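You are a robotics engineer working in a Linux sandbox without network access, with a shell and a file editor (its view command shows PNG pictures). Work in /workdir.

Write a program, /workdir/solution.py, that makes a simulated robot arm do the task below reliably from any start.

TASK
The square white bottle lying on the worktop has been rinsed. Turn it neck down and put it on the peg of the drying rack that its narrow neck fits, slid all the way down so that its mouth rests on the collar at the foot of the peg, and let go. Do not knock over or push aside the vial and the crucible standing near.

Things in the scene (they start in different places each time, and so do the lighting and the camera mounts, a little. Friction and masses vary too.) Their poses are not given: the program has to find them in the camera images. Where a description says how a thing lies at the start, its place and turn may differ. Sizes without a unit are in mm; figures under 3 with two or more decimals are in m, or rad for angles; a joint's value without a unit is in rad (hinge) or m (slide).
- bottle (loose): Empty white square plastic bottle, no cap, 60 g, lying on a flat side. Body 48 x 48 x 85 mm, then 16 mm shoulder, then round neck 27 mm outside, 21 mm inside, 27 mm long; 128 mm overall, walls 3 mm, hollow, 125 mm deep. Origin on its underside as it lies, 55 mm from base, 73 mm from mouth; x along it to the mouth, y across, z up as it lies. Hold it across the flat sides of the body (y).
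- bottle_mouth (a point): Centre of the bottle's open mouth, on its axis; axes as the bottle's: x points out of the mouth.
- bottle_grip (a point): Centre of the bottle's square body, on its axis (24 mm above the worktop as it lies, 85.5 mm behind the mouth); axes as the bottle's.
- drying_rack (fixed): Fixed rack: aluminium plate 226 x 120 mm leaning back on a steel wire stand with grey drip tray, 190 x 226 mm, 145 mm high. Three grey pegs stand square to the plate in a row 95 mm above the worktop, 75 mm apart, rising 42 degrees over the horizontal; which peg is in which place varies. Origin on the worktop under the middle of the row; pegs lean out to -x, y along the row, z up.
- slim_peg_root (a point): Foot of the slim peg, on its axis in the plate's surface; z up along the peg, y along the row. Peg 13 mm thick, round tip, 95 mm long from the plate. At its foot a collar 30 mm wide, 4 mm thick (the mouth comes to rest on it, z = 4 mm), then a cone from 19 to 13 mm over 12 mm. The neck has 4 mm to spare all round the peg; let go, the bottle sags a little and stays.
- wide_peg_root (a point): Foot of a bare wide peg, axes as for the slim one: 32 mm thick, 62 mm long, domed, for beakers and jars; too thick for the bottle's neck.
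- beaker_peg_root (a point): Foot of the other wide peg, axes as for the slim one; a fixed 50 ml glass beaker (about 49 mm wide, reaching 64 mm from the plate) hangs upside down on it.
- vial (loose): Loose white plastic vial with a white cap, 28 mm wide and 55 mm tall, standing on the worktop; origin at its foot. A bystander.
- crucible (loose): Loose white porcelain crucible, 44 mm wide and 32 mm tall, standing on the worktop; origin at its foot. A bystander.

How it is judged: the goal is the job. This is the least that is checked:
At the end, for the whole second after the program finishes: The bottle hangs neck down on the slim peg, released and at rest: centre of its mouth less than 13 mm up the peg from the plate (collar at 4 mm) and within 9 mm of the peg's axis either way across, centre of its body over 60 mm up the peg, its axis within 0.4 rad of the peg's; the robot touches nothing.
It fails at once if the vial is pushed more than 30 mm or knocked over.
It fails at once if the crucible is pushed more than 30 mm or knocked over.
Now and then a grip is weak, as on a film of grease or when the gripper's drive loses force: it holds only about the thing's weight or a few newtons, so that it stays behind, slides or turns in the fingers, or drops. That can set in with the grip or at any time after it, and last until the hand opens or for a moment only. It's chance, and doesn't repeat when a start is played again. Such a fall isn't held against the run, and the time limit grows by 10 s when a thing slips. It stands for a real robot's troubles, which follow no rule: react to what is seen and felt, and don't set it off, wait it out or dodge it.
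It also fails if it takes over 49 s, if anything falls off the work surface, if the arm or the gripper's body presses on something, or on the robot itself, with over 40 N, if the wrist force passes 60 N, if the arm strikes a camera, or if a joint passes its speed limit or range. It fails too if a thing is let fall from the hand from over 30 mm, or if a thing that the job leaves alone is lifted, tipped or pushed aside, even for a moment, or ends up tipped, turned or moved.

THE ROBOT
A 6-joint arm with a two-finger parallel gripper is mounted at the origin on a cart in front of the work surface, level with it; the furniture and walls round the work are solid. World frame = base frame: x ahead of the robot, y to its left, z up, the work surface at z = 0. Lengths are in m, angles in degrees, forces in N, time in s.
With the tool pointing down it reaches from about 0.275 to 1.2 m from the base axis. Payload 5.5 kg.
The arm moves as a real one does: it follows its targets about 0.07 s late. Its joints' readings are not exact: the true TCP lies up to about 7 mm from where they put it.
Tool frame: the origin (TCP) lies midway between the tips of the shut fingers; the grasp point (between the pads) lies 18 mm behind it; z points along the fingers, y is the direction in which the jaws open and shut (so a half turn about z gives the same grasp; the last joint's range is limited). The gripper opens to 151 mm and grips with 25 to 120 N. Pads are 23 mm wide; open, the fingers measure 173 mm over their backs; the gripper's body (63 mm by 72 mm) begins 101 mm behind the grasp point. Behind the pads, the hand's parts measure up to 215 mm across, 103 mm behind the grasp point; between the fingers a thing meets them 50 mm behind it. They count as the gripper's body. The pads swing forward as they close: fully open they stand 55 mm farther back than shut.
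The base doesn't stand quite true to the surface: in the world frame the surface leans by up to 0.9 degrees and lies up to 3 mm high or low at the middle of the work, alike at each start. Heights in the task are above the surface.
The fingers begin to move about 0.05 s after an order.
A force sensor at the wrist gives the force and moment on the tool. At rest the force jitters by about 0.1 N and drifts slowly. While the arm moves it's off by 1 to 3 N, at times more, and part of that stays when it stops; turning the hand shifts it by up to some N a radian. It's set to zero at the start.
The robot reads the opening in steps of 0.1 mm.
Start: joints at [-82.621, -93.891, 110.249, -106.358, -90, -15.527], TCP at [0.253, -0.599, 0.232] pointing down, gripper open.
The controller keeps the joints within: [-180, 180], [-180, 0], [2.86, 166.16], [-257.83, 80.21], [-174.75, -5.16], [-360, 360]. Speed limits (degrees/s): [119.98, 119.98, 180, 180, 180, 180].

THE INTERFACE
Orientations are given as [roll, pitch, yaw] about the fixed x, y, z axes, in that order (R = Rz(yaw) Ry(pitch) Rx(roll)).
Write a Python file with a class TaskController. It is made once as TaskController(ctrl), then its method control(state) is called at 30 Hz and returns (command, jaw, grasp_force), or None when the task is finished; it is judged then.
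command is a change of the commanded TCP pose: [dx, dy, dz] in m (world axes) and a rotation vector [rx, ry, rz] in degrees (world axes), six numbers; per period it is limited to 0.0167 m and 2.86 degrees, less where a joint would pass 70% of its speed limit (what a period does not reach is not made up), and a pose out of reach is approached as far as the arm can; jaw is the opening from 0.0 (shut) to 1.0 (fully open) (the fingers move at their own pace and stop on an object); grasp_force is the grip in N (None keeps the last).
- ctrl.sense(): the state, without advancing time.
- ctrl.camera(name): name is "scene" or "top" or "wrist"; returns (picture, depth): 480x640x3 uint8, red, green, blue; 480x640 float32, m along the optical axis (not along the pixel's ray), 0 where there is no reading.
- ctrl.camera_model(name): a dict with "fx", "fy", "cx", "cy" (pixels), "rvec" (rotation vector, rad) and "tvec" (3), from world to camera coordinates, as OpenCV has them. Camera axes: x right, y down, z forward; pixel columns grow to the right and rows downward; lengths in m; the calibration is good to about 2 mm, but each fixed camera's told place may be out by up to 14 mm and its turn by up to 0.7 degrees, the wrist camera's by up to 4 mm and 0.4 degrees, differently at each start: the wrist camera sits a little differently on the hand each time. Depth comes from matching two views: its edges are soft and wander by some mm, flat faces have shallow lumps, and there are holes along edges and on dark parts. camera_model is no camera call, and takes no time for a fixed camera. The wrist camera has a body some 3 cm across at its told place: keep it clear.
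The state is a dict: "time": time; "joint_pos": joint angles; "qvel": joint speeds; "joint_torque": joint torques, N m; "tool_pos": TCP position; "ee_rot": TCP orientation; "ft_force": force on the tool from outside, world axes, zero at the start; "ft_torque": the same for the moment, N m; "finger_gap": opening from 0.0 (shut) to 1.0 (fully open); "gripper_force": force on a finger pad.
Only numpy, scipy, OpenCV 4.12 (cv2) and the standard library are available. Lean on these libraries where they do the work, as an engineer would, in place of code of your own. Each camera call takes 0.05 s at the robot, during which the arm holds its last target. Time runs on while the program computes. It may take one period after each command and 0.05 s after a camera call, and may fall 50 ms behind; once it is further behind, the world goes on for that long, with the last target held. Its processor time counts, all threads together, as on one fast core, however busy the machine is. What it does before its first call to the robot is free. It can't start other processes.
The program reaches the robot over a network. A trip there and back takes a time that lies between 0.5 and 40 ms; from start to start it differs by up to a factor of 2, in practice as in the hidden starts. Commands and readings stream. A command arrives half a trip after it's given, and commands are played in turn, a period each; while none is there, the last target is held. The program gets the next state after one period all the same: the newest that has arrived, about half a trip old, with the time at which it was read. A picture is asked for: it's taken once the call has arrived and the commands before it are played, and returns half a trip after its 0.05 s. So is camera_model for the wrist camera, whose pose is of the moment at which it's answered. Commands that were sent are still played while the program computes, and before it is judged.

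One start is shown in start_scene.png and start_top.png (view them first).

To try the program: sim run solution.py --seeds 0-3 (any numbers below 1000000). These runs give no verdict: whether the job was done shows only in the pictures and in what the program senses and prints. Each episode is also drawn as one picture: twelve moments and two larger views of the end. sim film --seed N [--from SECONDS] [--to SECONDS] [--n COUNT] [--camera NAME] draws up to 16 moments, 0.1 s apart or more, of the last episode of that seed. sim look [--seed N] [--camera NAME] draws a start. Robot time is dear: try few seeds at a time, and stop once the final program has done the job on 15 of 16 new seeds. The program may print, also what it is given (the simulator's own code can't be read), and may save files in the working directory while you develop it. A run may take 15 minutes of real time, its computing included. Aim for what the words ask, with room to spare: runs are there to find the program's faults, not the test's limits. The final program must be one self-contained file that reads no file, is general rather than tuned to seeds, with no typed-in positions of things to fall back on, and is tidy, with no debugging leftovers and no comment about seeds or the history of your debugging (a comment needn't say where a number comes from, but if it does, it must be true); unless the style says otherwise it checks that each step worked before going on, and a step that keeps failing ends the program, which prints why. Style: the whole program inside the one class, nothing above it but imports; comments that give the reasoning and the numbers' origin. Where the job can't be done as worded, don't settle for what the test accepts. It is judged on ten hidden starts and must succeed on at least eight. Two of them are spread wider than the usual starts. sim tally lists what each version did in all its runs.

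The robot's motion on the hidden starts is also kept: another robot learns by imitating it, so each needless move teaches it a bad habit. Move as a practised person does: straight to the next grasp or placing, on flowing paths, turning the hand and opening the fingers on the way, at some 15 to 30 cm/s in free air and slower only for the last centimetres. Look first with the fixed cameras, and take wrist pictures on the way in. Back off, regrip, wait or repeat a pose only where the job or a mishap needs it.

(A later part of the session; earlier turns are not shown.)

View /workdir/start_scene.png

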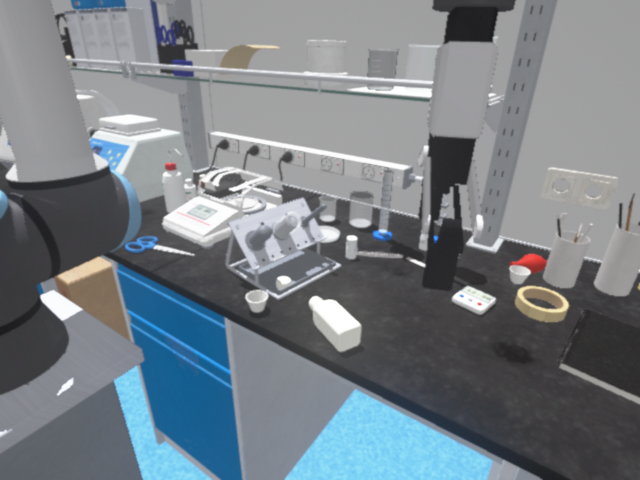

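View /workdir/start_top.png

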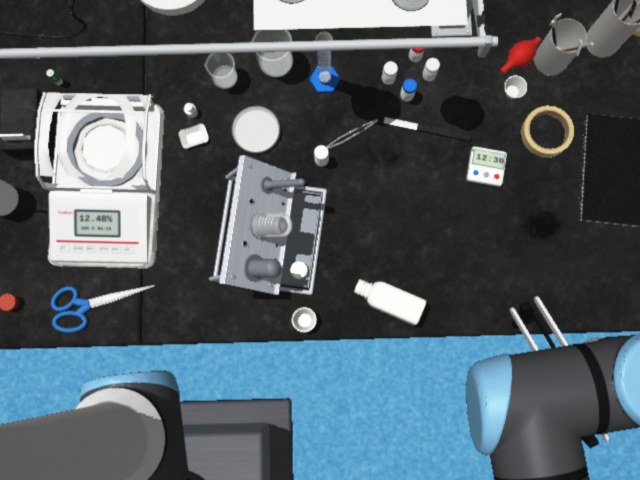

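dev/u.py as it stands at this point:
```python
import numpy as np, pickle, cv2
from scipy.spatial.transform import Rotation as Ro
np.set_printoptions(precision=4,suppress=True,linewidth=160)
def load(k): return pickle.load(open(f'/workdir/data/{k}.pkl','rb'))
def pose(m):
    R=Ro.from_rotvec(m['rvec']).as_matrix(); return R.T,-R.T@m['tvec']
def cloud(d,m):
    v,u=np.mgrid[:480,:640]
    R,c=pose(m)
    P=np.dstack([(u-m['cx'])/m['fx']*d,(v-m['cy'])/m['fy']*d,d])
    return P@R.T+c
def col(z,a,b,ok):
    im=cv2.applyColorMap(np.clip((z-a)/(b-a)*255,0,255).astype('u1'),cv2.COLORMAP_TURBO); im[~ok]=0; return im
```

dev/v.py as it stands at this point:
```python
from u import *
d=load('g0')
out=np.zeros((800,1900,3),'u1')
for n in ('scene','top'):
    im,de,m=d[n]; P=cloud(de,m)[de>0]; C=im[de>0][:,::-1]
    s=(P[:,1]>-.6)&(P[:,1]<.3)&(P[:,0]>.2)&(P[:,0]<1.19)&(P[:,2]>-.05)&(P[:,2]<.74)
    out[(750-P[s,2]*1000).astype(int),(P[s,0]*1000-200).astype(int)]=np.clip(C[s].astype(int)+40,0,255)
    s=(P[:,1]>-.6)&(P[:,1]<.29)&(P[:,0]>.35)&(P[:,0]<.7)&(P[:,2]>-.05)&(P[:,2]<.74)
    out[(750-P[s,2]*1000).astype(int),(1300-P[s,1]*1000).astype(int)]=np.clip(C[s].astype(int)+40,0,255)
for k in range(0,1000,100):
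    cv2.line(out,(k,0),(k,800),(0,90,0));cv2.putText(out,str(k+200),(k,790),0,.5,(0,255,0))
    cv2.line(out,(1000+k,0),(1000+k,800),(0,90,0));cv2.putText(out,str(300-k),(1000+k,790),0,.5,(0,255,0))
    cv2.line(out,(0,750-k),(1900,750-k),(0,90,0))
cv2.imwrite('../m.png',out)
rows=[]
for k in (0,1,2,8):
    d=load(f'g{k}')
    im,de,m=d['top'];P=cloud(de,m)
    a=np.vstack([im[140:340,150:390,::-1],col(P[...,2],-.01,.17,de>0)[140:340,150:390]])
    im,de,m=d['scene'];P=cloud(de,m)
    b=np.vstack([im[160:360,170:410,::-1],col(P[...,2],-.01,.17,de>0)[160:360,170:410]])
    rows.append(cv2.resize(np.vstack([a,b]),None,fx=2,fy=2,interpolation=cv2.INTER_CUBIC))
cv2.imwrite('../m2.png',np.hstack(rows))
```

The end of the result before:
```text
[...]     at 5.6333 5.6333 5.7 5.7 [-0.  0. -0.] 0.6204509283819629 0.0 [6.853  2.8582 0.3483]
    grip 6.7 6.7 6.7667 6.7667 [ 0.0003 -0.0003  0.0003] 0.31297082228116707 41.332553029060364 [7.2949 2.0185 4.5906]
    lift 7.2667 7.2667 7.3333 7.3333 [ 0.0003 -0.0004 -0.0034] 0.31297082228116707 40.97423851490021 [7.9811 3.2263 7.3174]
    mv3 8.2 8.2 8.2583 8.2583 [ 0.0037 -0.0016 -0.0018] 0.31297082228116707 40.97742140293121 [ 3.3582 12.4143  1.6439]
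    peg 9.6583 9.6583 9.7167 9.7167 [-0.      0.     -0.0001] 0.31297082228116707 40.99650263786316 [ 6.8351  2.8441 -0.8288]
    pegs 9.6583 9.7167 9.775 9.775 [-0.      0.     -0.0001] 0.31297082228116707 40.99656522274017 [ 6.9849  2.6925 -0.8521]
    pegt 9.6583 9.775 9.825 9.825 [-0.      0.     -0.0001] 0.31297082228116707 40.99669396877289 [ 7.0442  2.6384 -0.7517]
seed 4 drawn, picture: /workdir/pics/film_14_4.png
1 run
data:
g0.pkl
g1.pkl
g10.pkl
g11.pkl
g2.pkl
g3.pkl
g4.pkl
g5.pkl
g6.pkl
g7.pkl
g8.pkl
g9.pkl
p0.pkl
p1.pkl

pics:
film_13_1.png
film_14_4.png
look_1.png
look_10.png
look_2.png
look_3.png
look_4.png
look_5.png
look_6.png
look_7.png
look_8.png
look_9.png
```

```bash
cd /workdir/dev; cat > v.py <<'E'
from u import *
rows=[]
for f in ('p0','p1'):
    log,p=load(f);a=[];b=[]
    for n in ('pre','grip','peg'):
        im,de,m=p[n][:3];a.append(im[...,::-1]);b.append(col(de,.17,.42,de>0))
    rows+=[np.hstack(a),np.hstack(b)]
cv2.imwrite('../m.png',np.vstack(rows))
E
python3 v.py
```

View /workdir/m.png

View /workdir/pics/film_13_1.png

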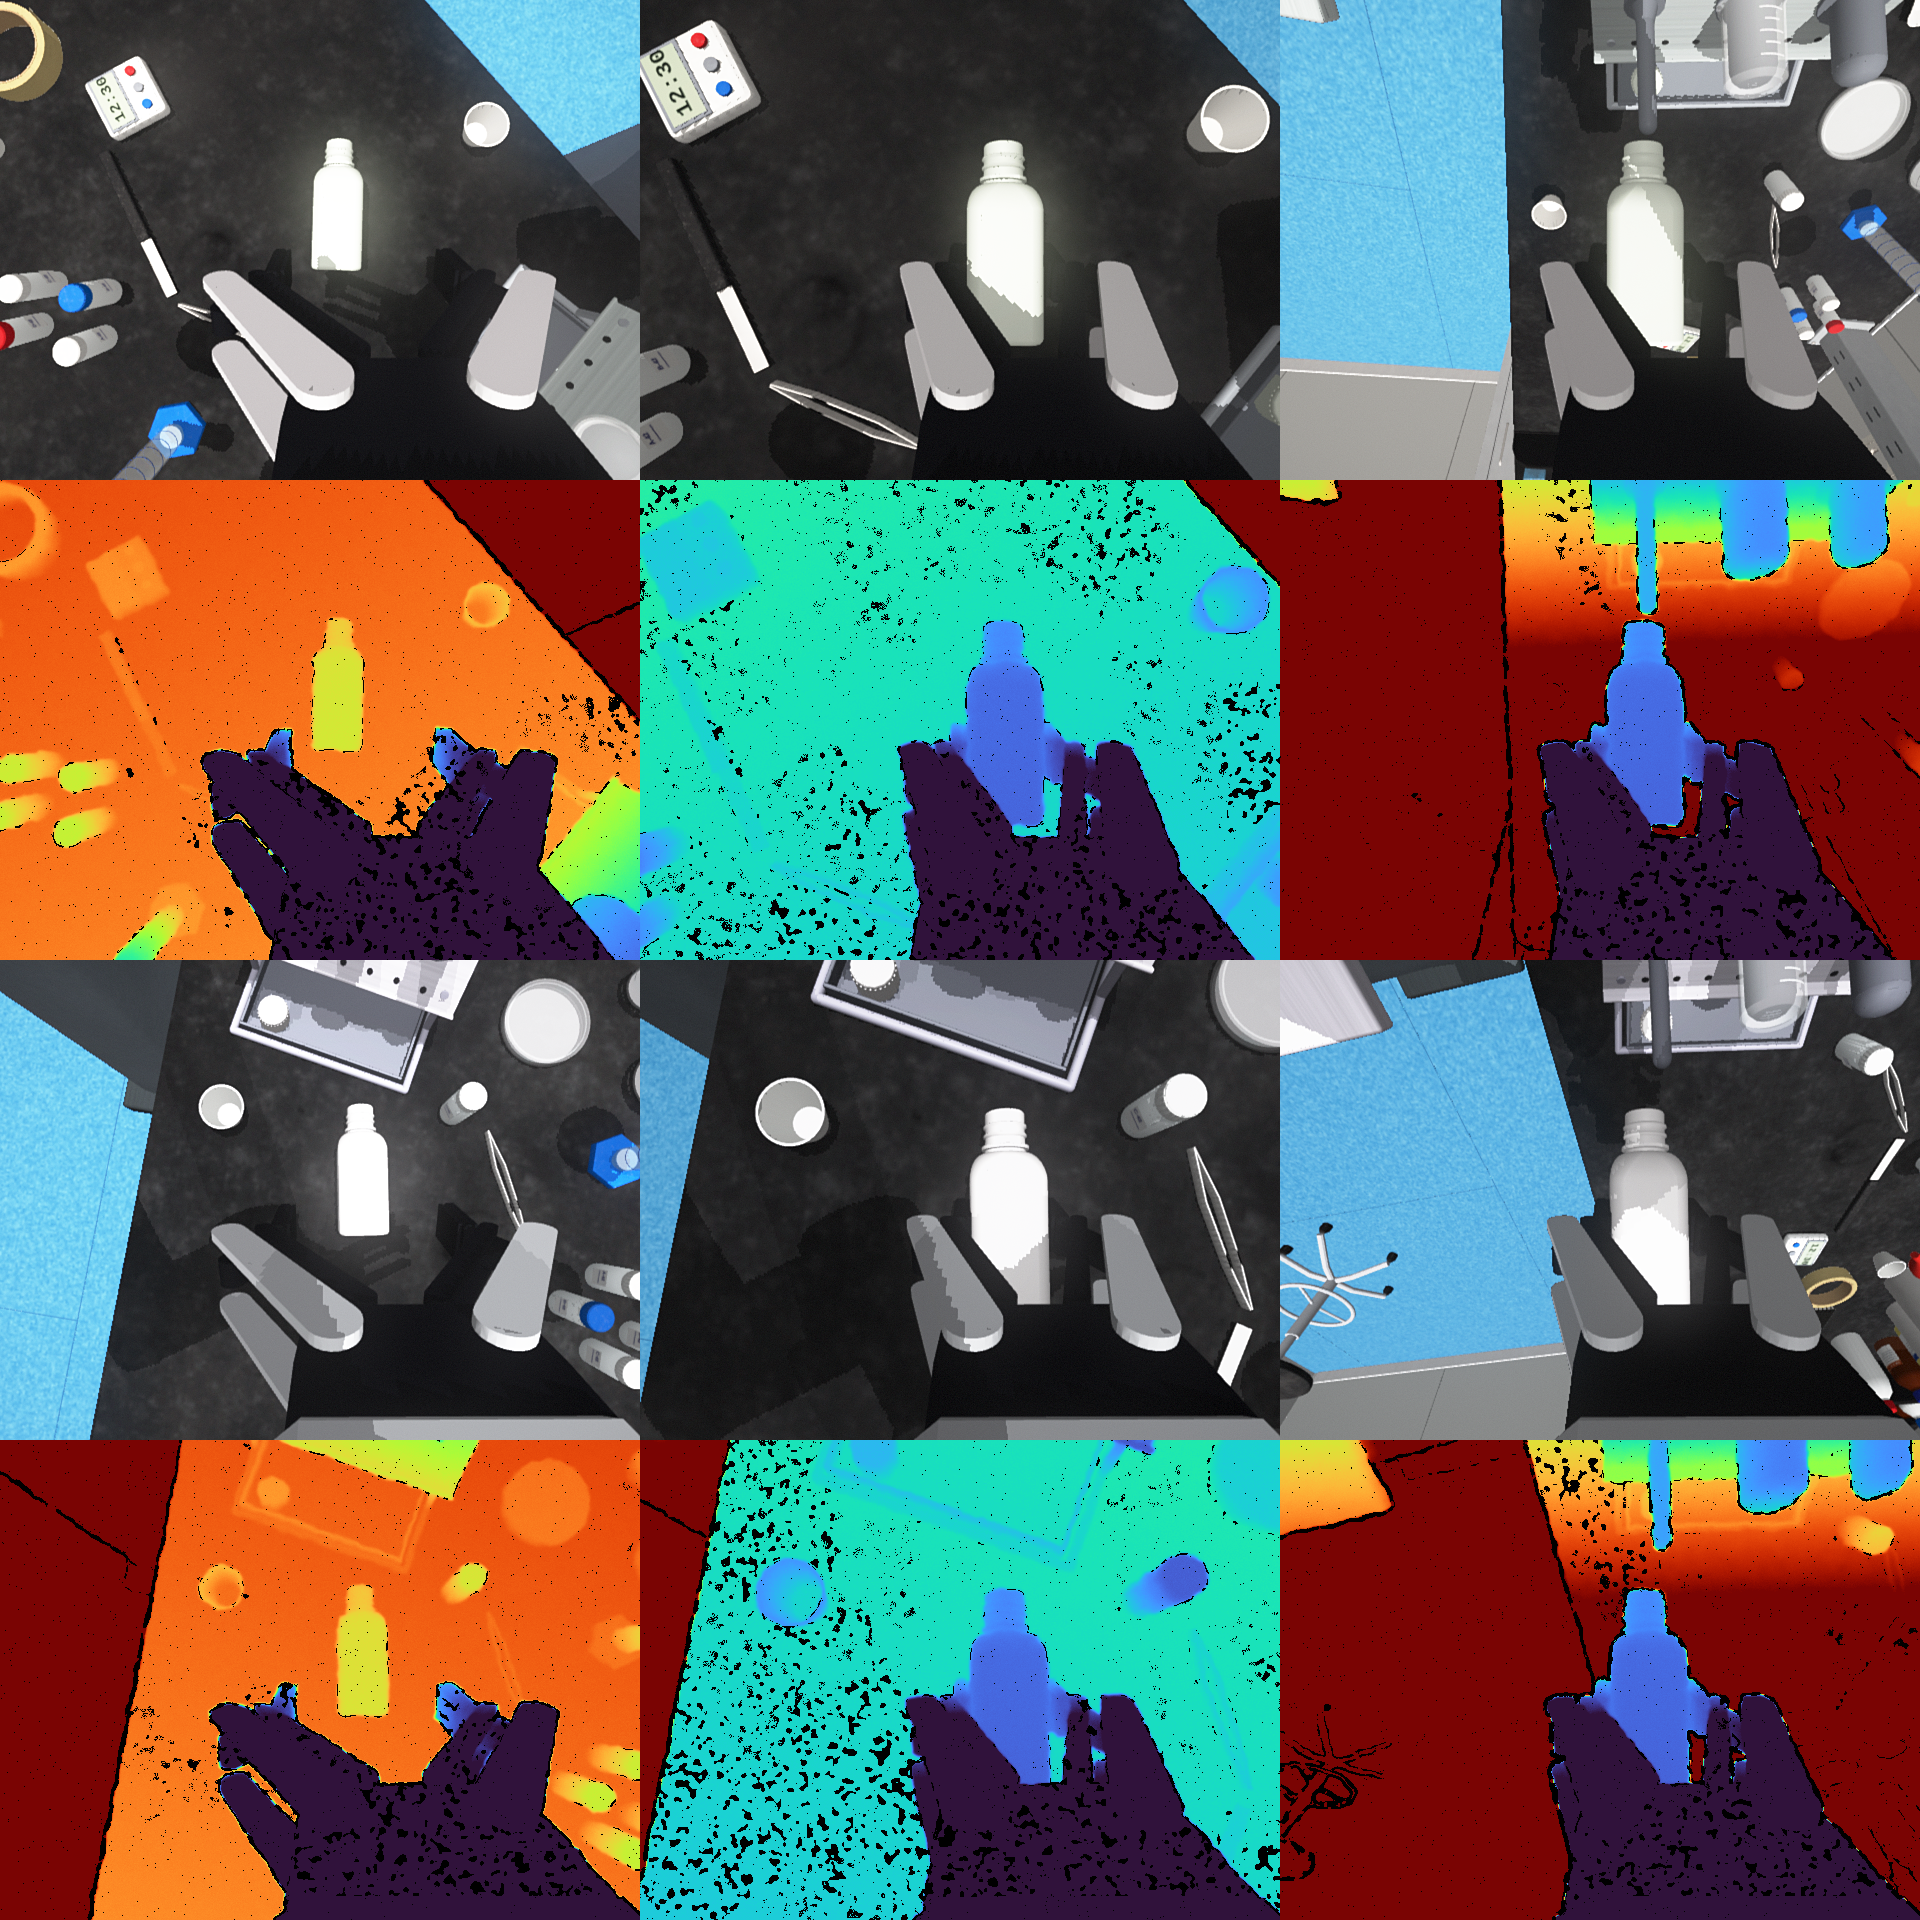

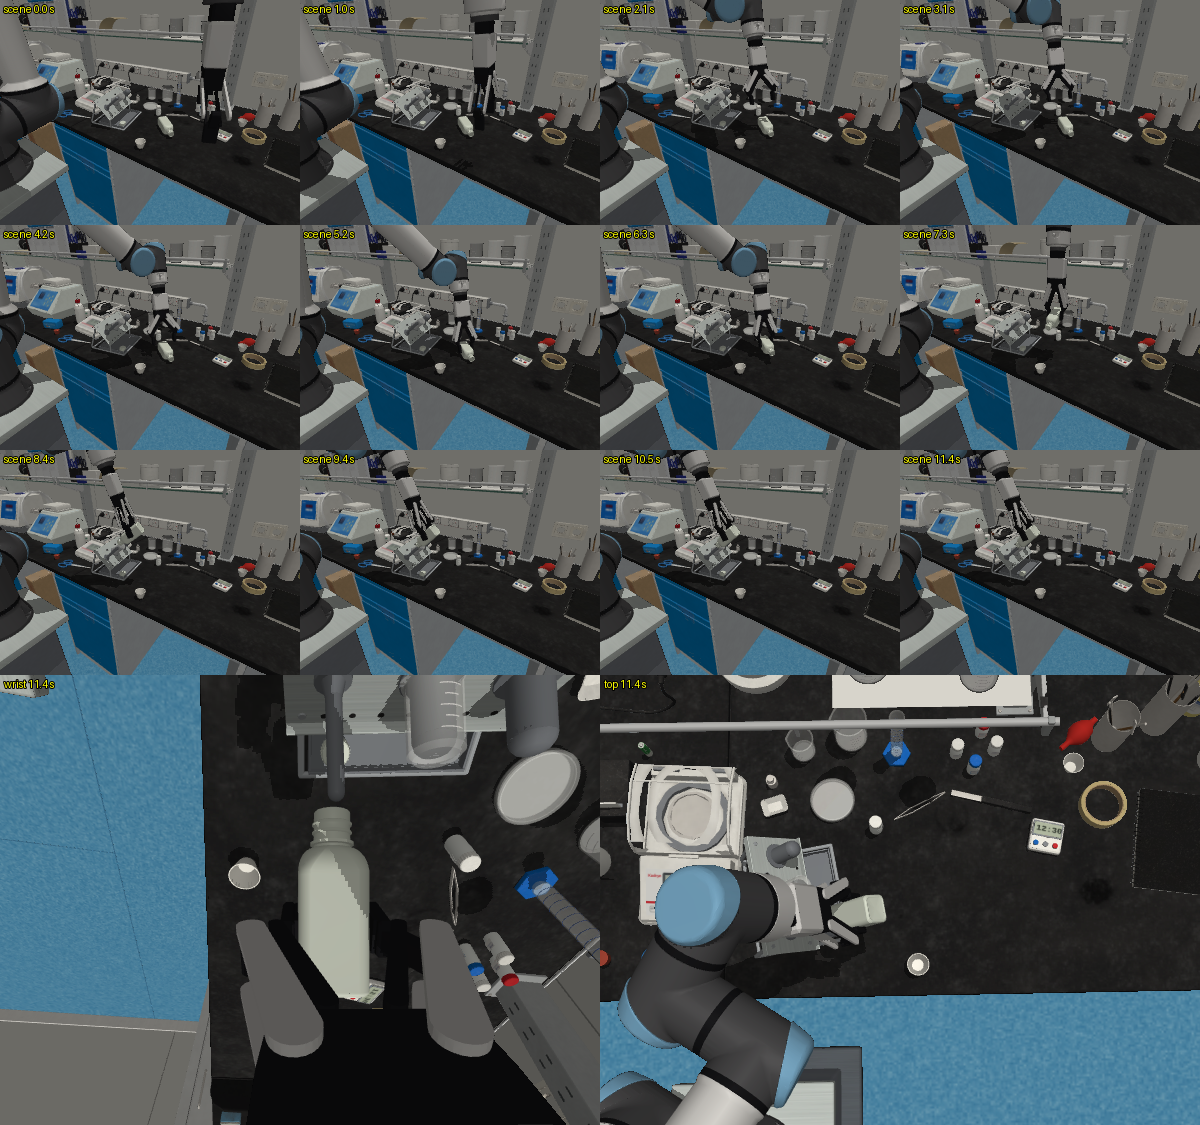

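```bash
cd /workdir/dev; cat > v.py <<'E'
from u import *
rows=[]
for f in ('p0','p1'):
    log,p=load(f)
    im,de,m,a,b,c,pp=p['peg'];P=cloud(de,m)[de>0];C=im[de>0][:,::-1]
    root,N=p['root'];Y=np.cross([0,0,1],-N);Y/=np.linalg.norm(Y);B=np.c_[-N,Y,np.cross(-N,Y)]
    L=(P-pp[:3])@B*1000
    o=np.zeros((900,1900,3),'u1');o[:]=(70,30,0)
    def pl(k,x,y,x0,y0,sc=6):
        u=(x[k]*sc+x0).astype(int);v=(y0-y[k]*sc).astype(int);g=(u>=0)&(u<1899)&(v>=0)&(v<899)
        for du in (0,1):
          for dv in (0,1): o[v[g]+dv,u[g]+du]=np.clip(C[k][g].astype(int)+60,0,255)
    pl((abs(L[:,1])<12)&(abs(L[:,2])<40),L[:,0],L[:,2],360,200)
    pl((abs(L[:,1])<30)&(abs(L[:,2]-10)<25)&(L[:,0]>-60),L[:,0],L[:,1],360,480)
    for i,(x0,x1) in enumerate([(0,20),(55,68),(120,140),(160,180)]):
        pl((L[:,0]>x0)&(L[:,0]<x1)&(abs(L[:,1])<30)&(abs(L[:,2])<30),L[:,1],L[:,2],250+i*420,850)
    for x in range(0,1900,60): o[::4,x]=(0,160,0)
    for y in range(20,900,60): o[y,::4]=(0,160,0)
    rows.append(o)
cv2.imwrite('../m.png',np.vstack(rows))
E
python3 v.py
```

View /workdir/m.png

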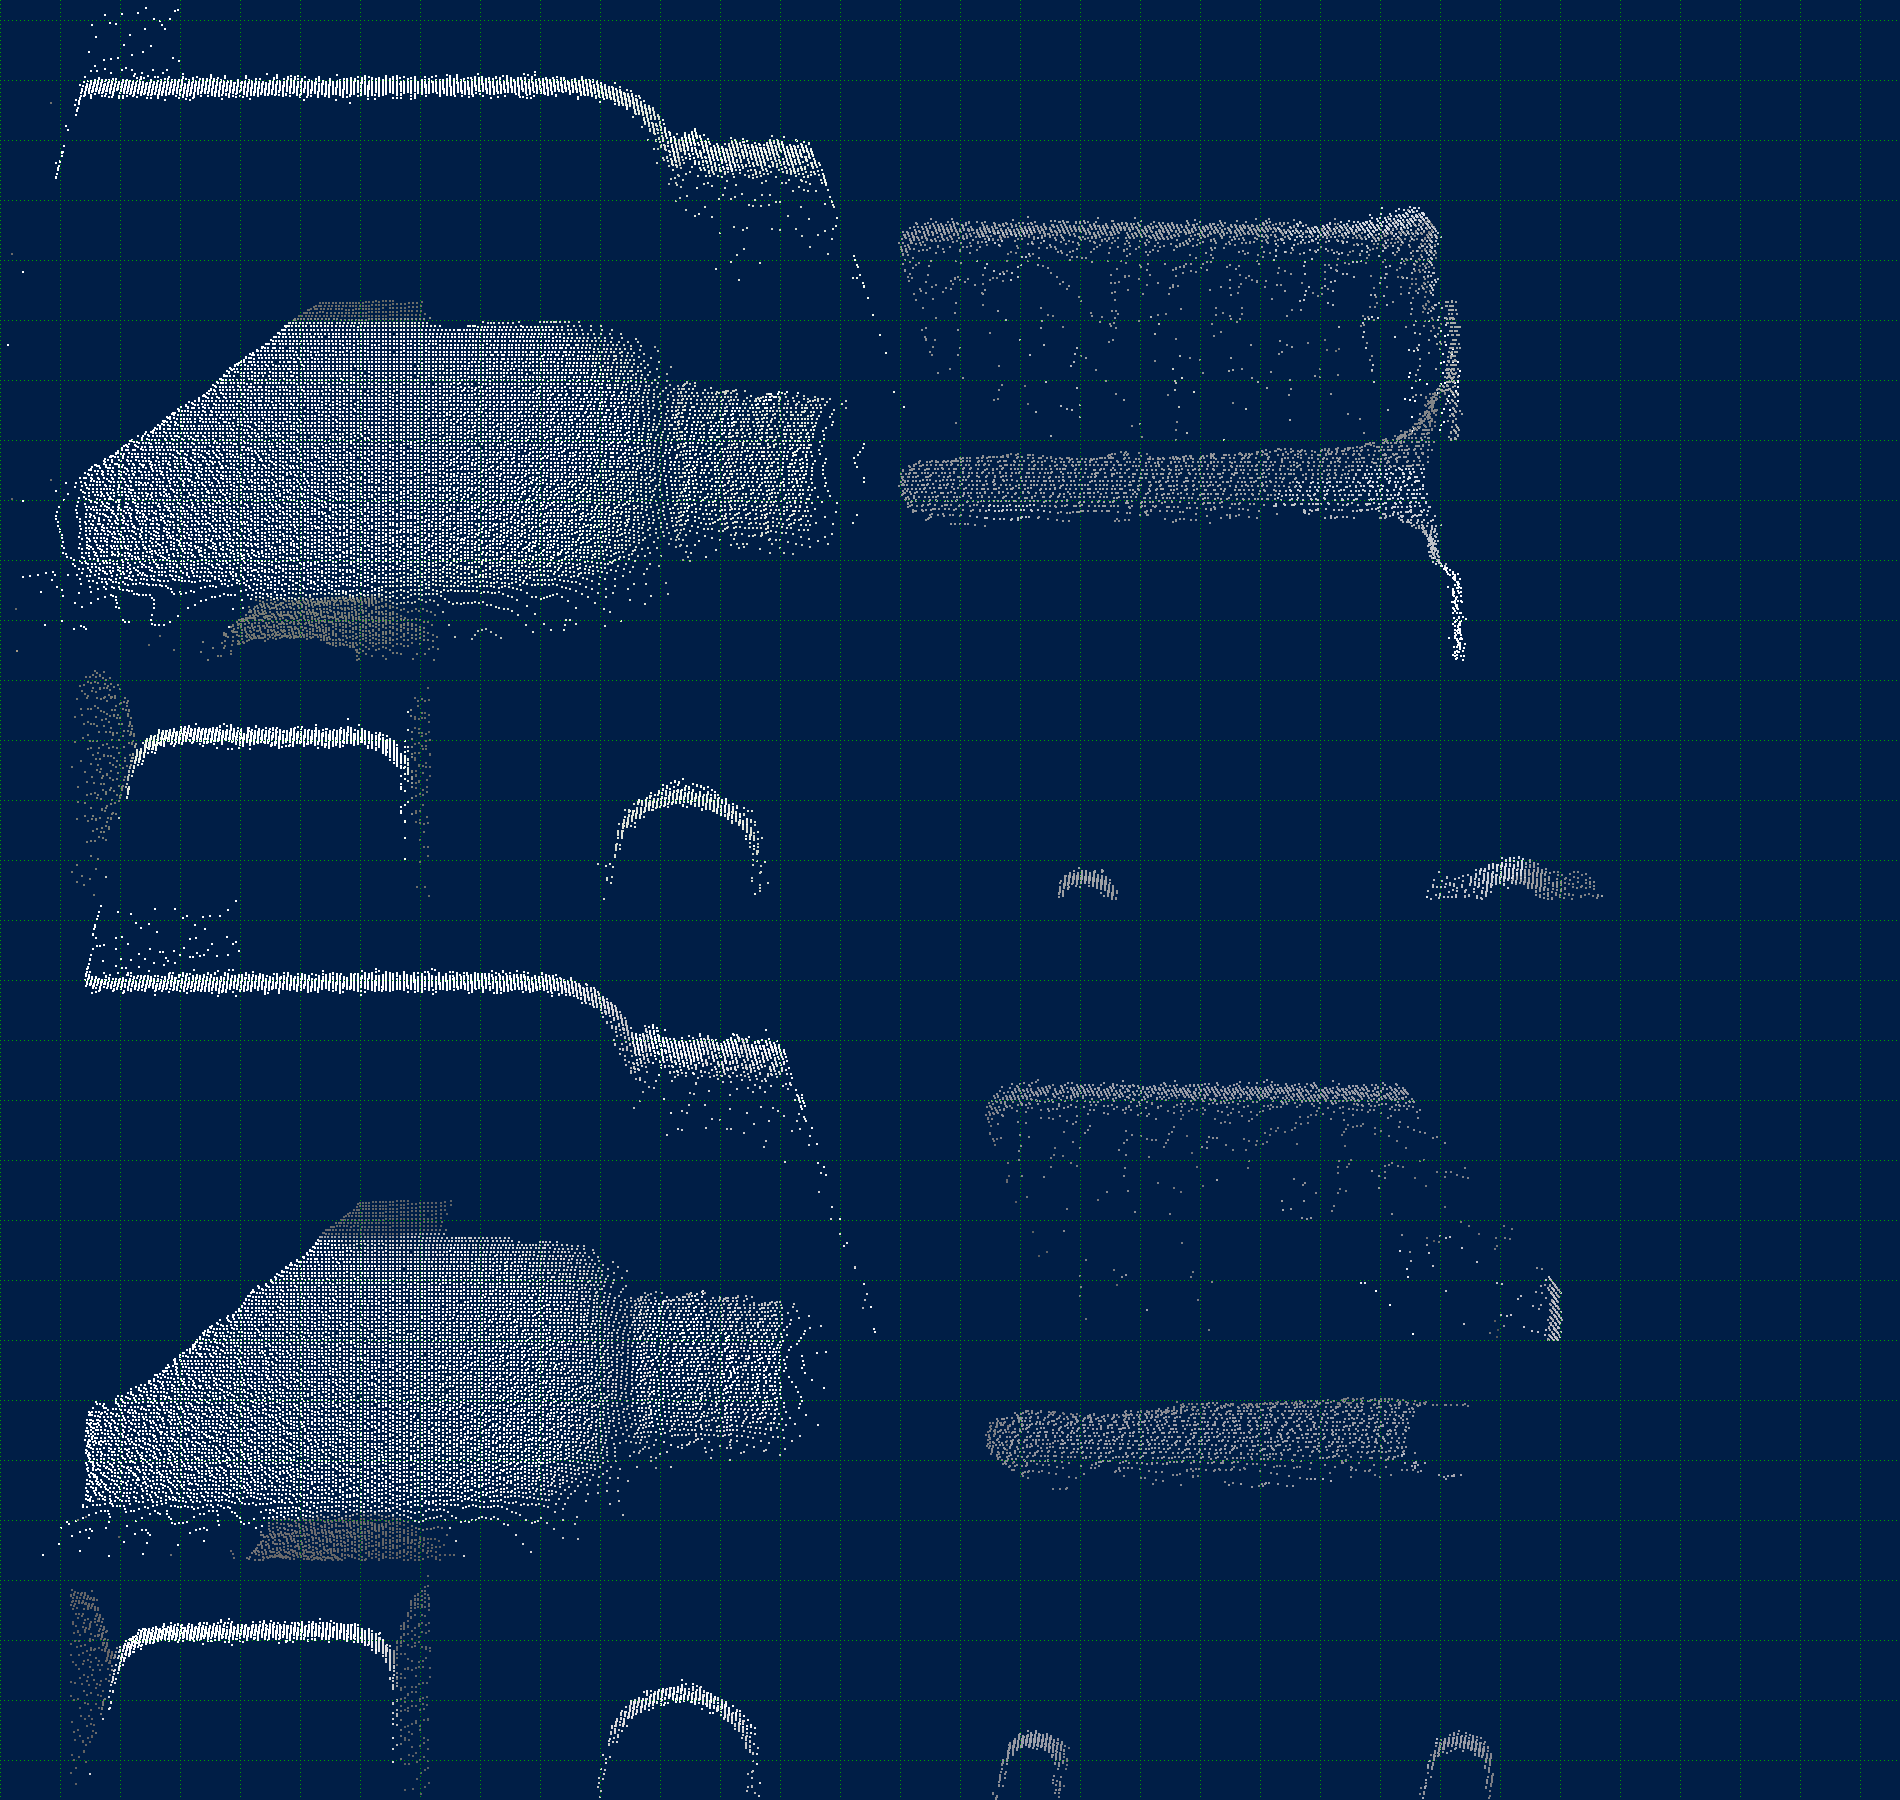

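```bash
cd /workdir/dev; cat > f.py <<'E'
from u import *
from scipy.optimize import least_squares
import time
def sdf(L,prm=(.007,.030,.046,2.,.0135)):
    rc,x0,x1,pw,rn=prm
    x=L[...,0];t=np.clip((x-x0)/(x1-x0),0,1);s=t**pw
    half=.024+(rn-.024)*s;r=rc+(rn-rc)*s
    a=abs(L[...,1])-half+r;b=abs(L[...,2])-half+r
    d=np.hypot(np.maximum(a,0),np.maximum(b,0))+np.minimum(np.maximum(a,b),0)-r
    slope=np.where(t<1,(.024-rn)*pw*t**(pw-1)/(x1-x0),0)
    d=d/np.sqrt(1+slope**2)
    return np.maximum(d,np.maximum(-.055-x,x-.073))
def pts(im,de,m):
    P=cloud(de,m);k=np.ones((3,3),'u1')
    ok=(de>0)&(cv2.dilate(de,k)-cv2.erode(np.where(de>0,de,9).astype('f4'),k)<.008)&(im.min(2)>90)
    return P[ok]
def fit(Q,R,p,prm=(.007,.030,.046,2.,.0135)):
    for gate in (.02,.008,.003):
        L=(Q-p)@R;L=L[abs(sdf(L,prm))<gate];L=L[::max(1,len(L)//1500)]
        r=least_squares(lambda x:sdf((L-x[:3])@Ro.from_rotvec(x[3:]*20).as_matrix(),prm)*1e3,np.zeros(6),loss='soft_l1',f_scale=1,x_scale=.001,max_nfev=15)
        p=p+R@r.x[:3];R=R@Ro.from_rotvec(r.x[3:]*20).as_matrix()
    return R,p,r.fun.std(),L
if __name__=='__main__':
  for f in ('p0','p1'):
    log,p=load(f);g=p['at'][6];R0=Ro.from_euler('z',g[3]).as_matrix();p0=g[:3]-[0,0,.004]
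    for n in ('mv1','pre','mv2','at','grip'):
        im,de,m,a,b,c,pp=p[n];R,q,sd,L=fit(pts(im,de,m),R0,p0)
        print(n,q*1e3,Ro.from_matrix(R).as_euler('xyz',degrees=True),round(sd,2),'a-c',(a['tool_pos']-c['tool_pos'])*1e3,a['ee_rot']-c['ee_rot'],'b-c',(b['tool_pos']-c['tool_pos'])*1e3)
    for n in ('grip','lift','mv3','peg'):
        im,de,m,a,b,c,pp=p[n];Rt=Ro.from_euler('xyz',c['ee_rot'],degrees=True).as_matrix()
        Q=(pts(im,de,m)-c['tool_pos'])@Rt+[0,0,.018];Rr=(Ro.from_euler('xyz',[180,-20,0],degrees=True).inv()).as_matrix()
        R,q,sd,L=fit(Q,Rr,np.array([0,0,.004]));print(n,q*1e3,Ro.from_matrix(R@Rr.T).as_euler('xyz',degrees=True),round(sd,2))
    L=(Q-q)@R;L=L[abs(sdf(L))<.003]
    r=least_squares(lambda x:sdf((L-x[:3])@Ro.from_rotvec(x[3:6]*20).as_matrix(),x[6:])*1e3,np.r_[np.zeros(6),.007,.030,.046,2.,.0135],loss='soft_l1',x_scale=[.001]*9+[1,.001]);print(r.x*1e3,r.fun.std(),np.percentile(L[:,0],[.1,99.9]))
E
python3 f.py; cat > v.py <<'E'
from u import *
o=np.zeros((900,1900,3),'u1');o[:]=(70,30,0)
log,p=load('p0')
for i,n in enumerate(('pre','grip')):
  for cam in (n,):
    im,de,m,a,b,c,pp=p[cam];Rt=Ro.from_euler('xyz',c['ee_rot'],degrees=True).as_matrix()
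    L=((cloud(de,m)[de>0]-c['tool_pos'])@Rt+[0,0,.018])*1000;C=np.clip(im[de>0].astype(int)+70,0,255)
    k=(abs(L[:,0])<45)&(abs(L[:,1])<110)&(L[:,2]<20)
    o[(800+L[k,2]*3).astype(int),(350+i*700+L[k,1]*3).astype(int)]=C[k]
    o[(800+L[k,2]*3).astype(int),(1450+i*250+L[k,0]*3).astype(int)]=C[k]
for x in range(50,1900,30): o[::4,x]=(0,160,0)
for y in range(20,900,30): o[y,::4]=(0,160,0)
cv2.imwrite('../m.png',o)
E
python3 v.py
```

View /workdir/m.png

```text
mv1 [ 556.4067 -347.7124   20.2576] [  -1.246    -1.0028 -134.3644] 0.86 a-c [-8.347  -8.05    3.0846] [0.0053 0.5312 1.6976] b-c [0. 0. 0.]
pre [ 547.1798 -353.5405   23.1507] [  -0.349    -0.4098 -130.6086] 0.85 a-c [ 0.0015 -0.0113 -0.0091] [-0.0014 -0.0001  0.0014] b-c [-0.0032  0.0081 -0.0205]
mv2 [ 546.2815 -356.053    18.7167] [  -0.4126   -0.3865 -131.2843] 0.77 a-c [0.7609 1.5942 4.7525] [-359.9705    0.0038   -0.0055] b-c [0.1371 0.1131 0.5189]
at [ 546.7311 -354.7474   22.7721] [  -0.4255   -0.3894 -130.9585] 0.8 a-c [-0.0474  0.0082 -0.045 ] [-0.0044 -0.0004 -0.0004] b-c [0. 0. 0.]
grip [ 549.4586 -357.2236   22.7575] [  -0.6249   -0.395  -131.3399] 0.78 a-c [-0.0115  0.0001 -0.0191] [-0.0015  0.0001 -0.0005] b-c [0. 0. 0.]
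grip [ 3.7139 -3.066   6.787 ] [-1.0941  0.3921  1.0272] 0.78
lift [ 4.0011 -3.1102  6.8764] [-1.0988  0.3857  0.9469] 0.75
mv3 [ 3.8843 -3.1633  6.8278] [-1.1134  0.4357  1.006 ] 0.75
peg [ 4.0521 -3.2856  6.923 ] [-1.2507  0.4069  0.9337] 0.76
[  -1.8535   -0.3545    0.1371    0.0825    0.0571    0.4157    9.3487   12.1183   47.7411 5501.2047   13.7049] 0.6796869927342576 [-0.0518  0.0694]
mv1 [ 552.7428 -351.9073   17.7323] [  1.2991  -0.657  105.1585] 0.81 a-c [-7.1219 -5.2082  2.7035] [-359.9841    0.5078   -4.1625] b-c [-0.6089 -0.4629  0.1709]
pre [ 550.0506 -357.1584   19.4298] [  1.1627  -0.1105 101.5336] 0.8 a-c [-0.0027  0.0071 -0.008 ] [ 0.0002 -0.0017  0.0005] b-c [-0.0004 -0.0042  0.012 ]
mv2 [ 549.7561 -356.4209   14.7237] [  1.3787  -0.2556 101.4933] 0.8 a-c [ 0.0617 -2.0594  5.4586] [359.9912   0.0206   0.0031] b-c [0. 0. 0.]
at [ 549.7895 -358.7489   19.6354] [  1.2025  -0.2529 101.29  ] 0.75 a-c [-0.0109  0.0052 -0.0128] [-0.0003 -0.0016 -0.0016] b-c [0. 0. 0.]
grip [ 548.9228 -359.18     19.6298] [  0.5195  -0.3052 100.1345] 0.77 a-c [ 0.     -0.0096  0.0179] [-0.0004  0.0015  0.0004] b-c [0. 0. 0.]
grip [-1.5644 -0.8948  4.1471] [0.5561 0.3389 0.056 ] 0.77
lift [-1.8046 -0.7296  4.0404] [ 0.8831  0.2457 -0.1385] 0.76
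mv3 [-1.5909 -0.9824  4.1247] [0.5893 0.1941 0.0427] 0.76
peg [-1.568  -0.9003  4.1044] [0.463  0.2646 0.0905] 0.75
[   9.8659   -0.224     0.1647    0.1254   -0.0219    0.4465    9.5696   -3.84     35.8559 6440.1907   13.5671] 0.6686581964198021 [-0.0453  0.0698]
```

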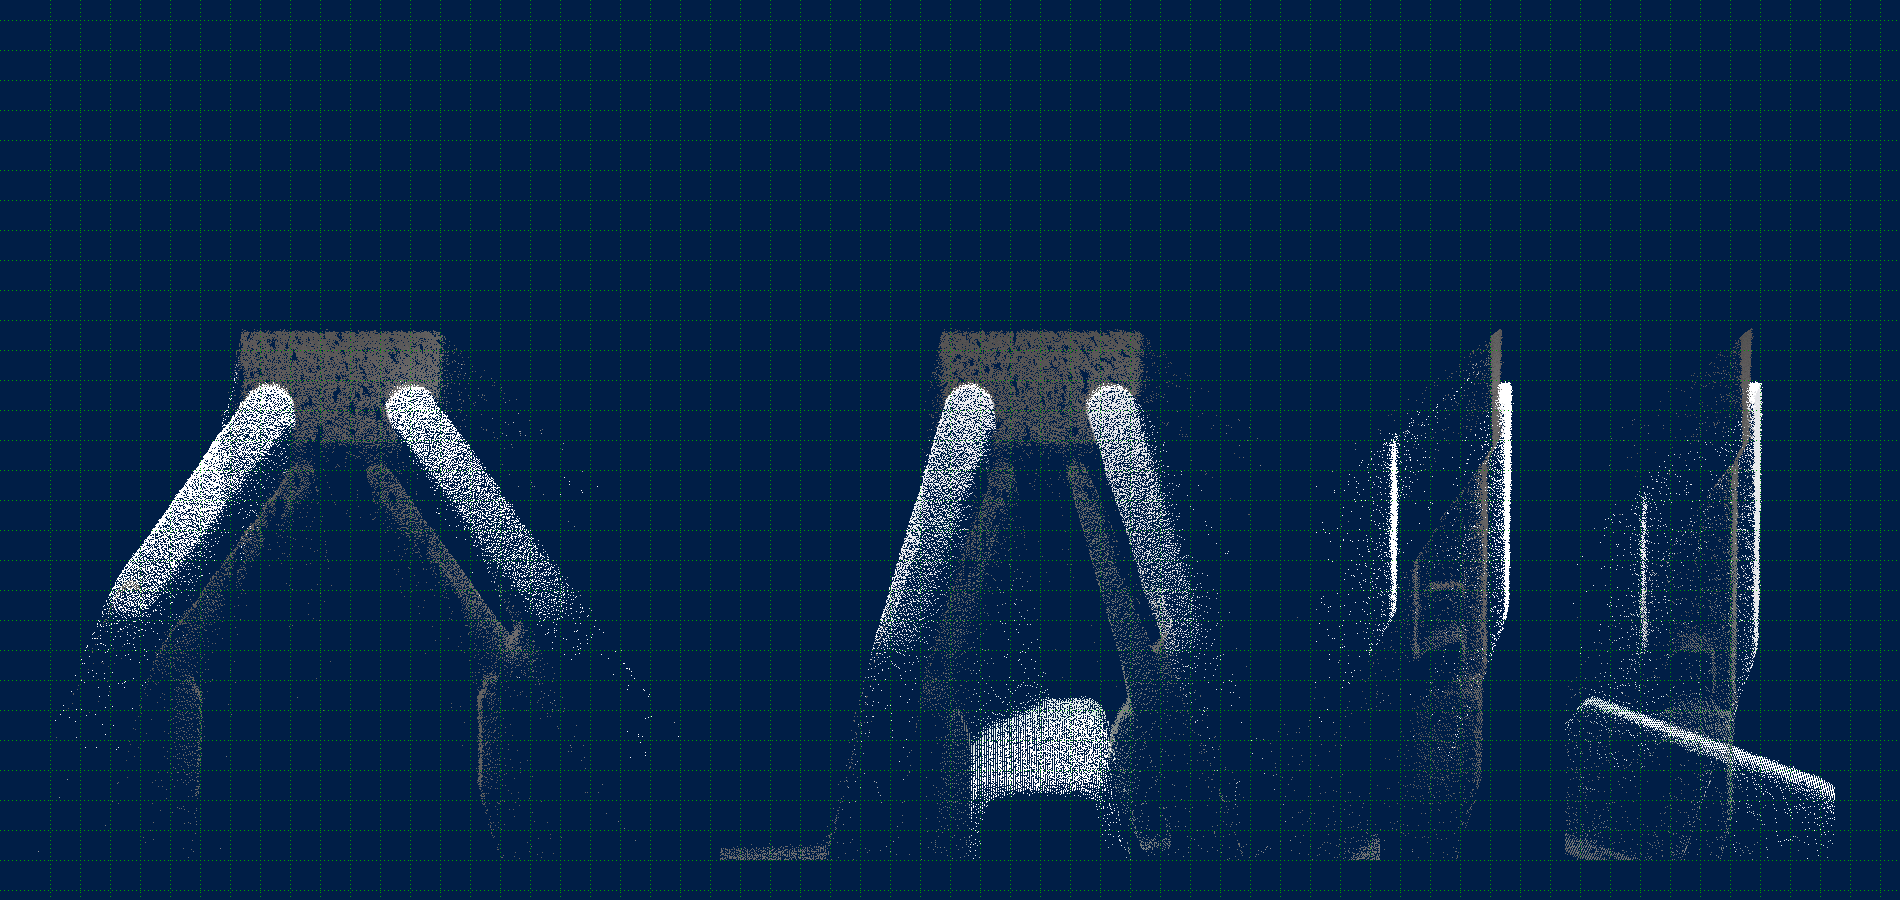

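```bash
cd /workdir/dev; cat > v.py <<'E'
from u import *
for k in range(12):
    d=load(f'g{k}');st=d['st'];Rt=Ro.from_euler('xyz',st['ee_rot'],degrees=True).as_matrix();m=d['wrist'][2]
    R,c=pose(m);print(k,(Rt.T@R)[:,2],Rt.T@(c-st['tool_pos']),m['cx'],m['cy'],m['fx'])
log,p=load('p0')
for s in log:
    if s['time']<.9 or 3<s['time']<6.2: print(round(s['time'],3),s['tool_pos'],s['ft_force'].round(1),round(s['finger_gap']*151,1),round(s['gripper_force'],1))
E
python3 v.py
```

```text
0 [-0.3053 -0.0007  0.9523] [ 0.0809 -0.0252 -0.2231] 328.4345114696835 240.1362670575986 338.6574260522532
1 [-0.3053 -0.0007  0.9523] [ 0.0809 -0.0252 -0.2231] 328.4345114696835 240.1362670575986 338.6574260522532
2 [-0.3053 -0.0007  0.9523] [ 0.0809 -0.0252 -0.2231] 328.4345114696835 240.1362670575986 338.6574260522532
3 [-0.3053 -0.0007  0.9523] [ 0.0809 -0.0252 -0.2231] 328.4345114696835 240.1362670575986 338.6574260522532
4 [-0.3053 -0.0007  0.9522] [ 0.0809 -0.0252 -0.2231] 328.4345114696835 240.1362670575986 338.6574260522532
5 [-0.3053 -0.0007  0.9523] [ 0.0809 -0.0252 -0.2231] 328.4345114696835 240.1362670575986 338.6574260522532
6 [-0.3053 -0.0007  0.9523] [ 0.0809 -0.0252 -0.2231] 328.4345114696835 240.1362670575986 338.6574260522532
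7 [-0.3053 -0.0007  0.9523] [ 0.0809 -0.0252 -0.2231] 328.4345114696835 240.1362670575986 338.6574260522532
8 [-0.3053 -0.0007  0.9523] [ 0.0809 -0.0252 -0.2231] 328.4345114696835 240.1362670575986 338.6574260522532
9 [-0.3053 -0.0007  0.9523] [ 0.0809 -0.0252 -0.2231] 328.4345114696835 240.1362670575986 338.6574260522532
10 [-0.3053 -0.0007  0.9523] [ 0.0809 -0.0252 -0.2231] 328.4345114696835 240.1362670575986 338.6574260522532
11 [-0.3053 -0.0007  0.9522] [ 0.0809 -0.0252 -0.2231] 328.4345114696835 240.1362670575986 338.6574260522532
0.0 [ 0.253  -0.5988  0.232 ] [0. 0. 0.] 151.0 0.0
0.35 [ 0.253  -0.5987  0.232 ] [-0.1  0.2  0.3] 151.0 0.0
0.383 [ 0.2531 -0.5987  0.232 ] [-0.1 -0.2  0.1] 149.7 0.0
0.417 [ 0.2532 -0.5986  0.232 ] [-0.2 -0.1  0.1] 146.6 0.0
0.45 [ 0.2535 -0.5984  0.2319] [-0.9 -0.7  0.6] 143.0 0.0
0.483 [ 0.2543 -0.5977  0.2316] [-0.8 -0.8  0.6] 138.9 0.0
0.517 [ 0.2556 -0.5965  0.2311] [-1.9 -0.9  1. ] 134.5 0.0
0.55 [ 0.2578 -0.5946  0.2303] [-1.2 -0.7  1.3] 129.6 0.0
0.583 [ 0.2608 -0.5919  0.2293] [-1.3 -0.3  1.1] 124.5 0.0
0.617 [ 0.2646 -0.5885  0.228 ] [-2.3 -0.9  0.3] 118.8 0.0
0.65 [ 0.2692 -0.5844  0.2264] [-1.3 -1.1 -0.6] 112.9 0.0
0.683 [ 0.2744 -0.5796  0.2246] [-1.2 -0.3 -0.6] 106.7 0.0
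0.717 [ 0.28   -0.5745  0.2226] [-0.5 -0.6 -1.1] 100.0 0.0
0.75 [ 0.2858 -0.5692  0.2206] [-0.4  0.4 -2. ] 94.5 0.0
0.783 [ 0.2917 -0.5638  0.2185] [-0.8 -0.2 -0.7] 93.7 0.0
0.817 [ 0.2976 -0.5584  0.2165] [-1.3  0.3 -0.3] 93.7 0.0
0.85 [ 0.3035 -0.553   0.2144] [-1.8 -0.7 -0.2] 93.7 0.0
0.883 [ 0.3094 -0.5476  0.2123] [-1.7 -0.2  0.3] 93.7 0.0
3.033 [ 0.5604 -0.3133  0.1239] [-4.3  1.2  1.5] 93.7 0.0
3.067 [ 0.5604 -0.3133  0.1238] [-4.7  0.8  1.7] 93.7 0.0
3.1 [ 0.5604 -0.3133  0.1238] [-4.7  1.   1.7] 93.7 0.0
3.133 [ 0.5604 -0.3135  0.1236] [-4.9  1.   2.2] 93.7 0.0
3.167 [ 0.5604 -0.3136  0.1233] [-4.5  1.1  2.1] 93.7 0.0
3.2 [ 0.5603 -0.3139  0.1226] [-3.9  1.3  1.9] 93.7 0.0
3.233 [ 0.5603 -0.3143  0.1215] [-3.9  1.3  1.8] 93.7 0.0
3.267 [ 0.5601 -0.3149  0.12  ] [-4.1  1.4  2. ] 93.7 0.0
3.3 [ 0.5599 -0.3156  0.118 ] [-4.5  1.2  2.2] 93.7 0.0
3.333 [ 0.5596 -0.3165  0.1156] [-4.7  1.2  1.6] 93.7 0.0
3.367 [ 0.5593 -0.3175  0.1129] [-4.8  0.9  1.7] 93.7 0.0
3.4 [ 0.5589 -0.3185  0.11  ] [-4.   0.6  2.1] 93.7 0.0
3.433 [ 0.5585 -0.3196  0.1069] [-4.1  0.8  2.1] 93.7 0.0
3.467 [ 0.558  -0.3207  0.1038] [-4.2  1.   1.9] 93.7 0.0
3.5 [ 0.5576 -0.3219  0.1008] [-4.6  1.2  1.2] 93.7 0.0
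3.533 [ 0.5572 -0.323   0.0976] [-5.8  1.   1.4] 93.7 0.0
3.567 [ 0.5569 -0.3241  0.0946] [-5.   0.8  0.6] 93.7 0.0
3.6 [ 0.5565 -0.3253  0.0915] [-4.3  0.8  0.6] 93.7 0.0
3.633 [ 0.5561 -0.3264  0.0884] [-3.9  0.9  0.8] 93.7 0.0
3.667 [ 0.5557 -0.3275  0.0854] [-4.8  1.2  1. ] 93.7 0.0
3.7 [ 0.5554 -0.3287  0.0823] [-4.4  0.6  0.9] 93.7 0.0
3.733 [ 0.555  -0.3298  0.0792] [-4.1  1.2  1.3] 93.7 0.0
3.767 [ 0.5546 -0.3309  0.0762] [-4.2  1.4  1.1] 93.7 0.0
3.8 [ 0.5542 -0.3321  0.0731] [-3.6  0.8  1.6] 93.7 0.0
3.892 [ 0.5531 -0.3339  0.067 ] [-5.   1.3  1.2] 93.7 0.0
3.925 [ 0.5532 -0.3346  0.0658] [-4.5  1.3  3. ] 93.7 0.0
3.958 [ 0.5532 -0.3357  0.0638] [-4.6  1.2  1.9] 93.7 0.0
3.992 [ 0.5529 -0.3367  0.061 ] [-5.   1.1  1.9] 93.7 0.0
4.025 [ 0.5525 -0.3378  0.058 ] [-5.4  1.1  1.4] 93.7 0.0
4.058 [ 0.5521 -0.3389  0.0549] [-3.8  1.4  1.7] 93.7 0.0
4.092 [ 0.5517 -0.34    0.0518] [-4.2  1.1  1.2] 93.7 0.0
4.125 [ 0.5513 -0.3411  0.0487] [-4.5  0.6  1.6] 93.7 0.0
4.158 [ 0.5509 -0.3423  0.0456] [-4.1  1.   2. ] 93.7 0.0
4.192 [ 0.5505 -0.3434  0.0425] [-4.7  0.5  1.5] 93.7 0.0
4.225 [ 0.5501 -0.3445  0.0394] [-4.   0.5  1.1] 93.7 0.0
4.258 [ 0.5497 -0.3457  0.0364] [-4.1  0.1  1.7] 93.7 0.0
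4.292 [ 0.5494 -0.3468  0.0333] [-4.   1.   1.8] 93.7 0.0
4.325 [ 0.549  -0.3479  0.0303] [-4.2  0.8  1.6] 93.7 0.0
4.358 [ 0.5486 -0.349   0.0272] [-3.6  0.8  2.4] 93.7 0.0
4.392 [ 0.5482 -0.3502  0.0242] [-4.5  0.7  2.3] 93.7 0.0
4.425 [ 0.5478 -0.3512  0.0213] [-4.2 -0.   2. ] 93.7 0.0
4.458 [ 0.5475 -0.3522  0.0186] [-4.4  0.6  1.5] 93.7 0.0
4.492 [ 0.5472 -0.353   0.0162] [-4.3  1.2  1.3] 93.7 0.0
4.525 [ 0.5469 -0.3537  0.0142] [-3.4  0.9  1. ] 93.7 0.0
4.558 [ 0.5466 -0.3543  0.0127] [-4.1  0.7  1.1] 93.7 0.0
4.592 [ 0.5465 -0.3546  0.0116] [-4.3  0.5  1. ] 93.7 0.0
4.625 [ 0.5464 -0.3549  0.0109] [-4.   0.6  1.2] 93.7 0.0
4.658 [ 0.5464 -0.355   0.0106] [-4.2  0.6  1.1] 93.7 0.0
4.692 [ 0.5464 -0.3551  0.0104] [-4.4  0.6  1.4] 93.7 0.0
4.725 [ 0.5464 -0.3552  0.0104] [-4.3  0.8  1.6] 93.7 0.0
4.758 [ 0.5465 -0.3552  0.0104] [-4.1  0.8  1.6] 93.7 0.0
4.792 [ 0.5465 -0.3552  0.0105] [-4.4  1.   1.8] 93.7 0.0
4.825 [ 0.5465 -0.3552  0.0105] [-4.2  1.1  1.6] 93.7 0.0
4.908 [ 0.5466 -0.3552  0.0105] [-4.4  1.   1.6] 93.7 0.0
4.942 [ 0.5466 -0.3552  0.0105] [-3.9  1.1  1.6] 92.2 0.0
4.975 [ 0.5466 -0.3552  0.0105] [-4.4  0.7  1.5] 87.3 0.0
5.008 [ 0.5466 -0.3552  0.0106] [-4.5  1.1  1.4] 81.9 0.0
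5.042 [ 0.5466 -0.3552  0.0105] [-4.4  0.9  1.7] 76.7 0.0
5.075 [ 0.5465 -0.3552  0.0105] [-4.3  1.   1.5] 71.3 0.0
5.108 [ 0.5466 -0.3552  0.0105] [-4.2  0.7  1.6] 65.9 0.0
5.142 [ 0.5466 -0.3552  0.0105] [-4.3  0.7  1.6] 60.7 0.0
5.175 [ 0.5466 -0.3552  0.0105] [-4.4  0.9  1.5] 55.3 0.0
5.208 [ 0.5466 -0.3552  0.0105] [-4.1  0.8  1.6] 49.9 0.0
5.242 [ 0.5468 -0.3555  0.0109] [-1.   1.1  5.2] 47.1 41.2
5.275 [ 0.5469 -0.3555  0.0109] [-3.6  0.6  5.3] 47.1 41.6
5.308 [ 0.5469 -0.3555  0.0109] [-3.9  1.   5.5] 47.1 41.6
5.342 [ 0.5469 -0.3555  0.0109] [-3.7  1.   5.7] 47.1 41.6
5.375 [ 0.5469 -0.3555  0.0109] [-3.8  0.9  5.4] 47.1 41.6
5.408 [ 0.5469 -0.3555  0.0109] [-3.8  0.8  5.7] 47.1 41.6
5.442 [ 0.5469 -0.3555  0.0109] [-3.6  1.   5.9] 47.1 41.6
5.475 [ 0.5469 -0.3555  0.0109] [-3.9  1.1  5.5] 47.1 41.6
5.508 [ 0.5469 -0.3555  0.0109] [-3.7  1.   5.7] 47.1 41.6
5.542 [ 0.5469 -0.3555  0.0109] [-3.5  1.2  5.9] 47.1 41.6
5.575 [ 0.5469 -0.3555  0.0109] [-3.9  0.9  5.7] 47.1 41.6
5.608 [ 0.5469 -0.3555  0.0109] [-3.8  1.   5.8] 47.1 41.6
5.642 [ 0.5469 -0.3555  0.0109] [-3.6  1.1  5.5] 47.1 41.6
5.675 [ 0.5469 -0.3555  0.0109] [-3.6  1.2  5.8] 47.1 41.6
5.708 [ 0.5469 -0.3555  0.0109] [-3.7  1.   5.7] 47.1 41.6
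5.742 [ 0.5469 -0.3555  0.0109] [-3.9  1.1  5.7] 47.1 41.6
5.775 [ 0.5469 -0.3555  0.0109] [-4.   1.2  5.7] 47.1 41.6
5.808 [ 0.5469 -0.3555  0.0109] [-3.9  1.   5.7] 47.1 41.6
5.842 [ 0.5469 -0.3555  0.0109] [-3.5  0.8  5.7] 47.1 41.6
5.875 [ 0.5469 -0.3555  0.0109] [-3.9  0.8  5.6] 47.1 41.6
5.967 [ 0.5469 -0.3555  0.0109] [-3.9  1.2  5.6] 47.1 41.6
6.0 [ 0.5469 -0.3555  0.0109] [-4.   0.2  4.1] 47.1 41.5
6.033 [ 0.5468 -0.3554  0.011 ] [-4.2  0.5  1.1] 47.1 41.2
6.067 [ 0.5466 -0.3552  0.0113] [-4.1  0.8  0. ] 47.1 41.2
6.1 [ 0.5464 -0.3551  0.0122] [-4.4  1.2 -0.4] 47.1 41.2
6.133 [ 0.5462 -0.355   0.014 ] [-3.8  1.3 -1.3] 47.1 41.2
6.167 [ 0.5461 -0.3549  0.0169] [-4.   0.5 -1.5] 47.1 41.2
```

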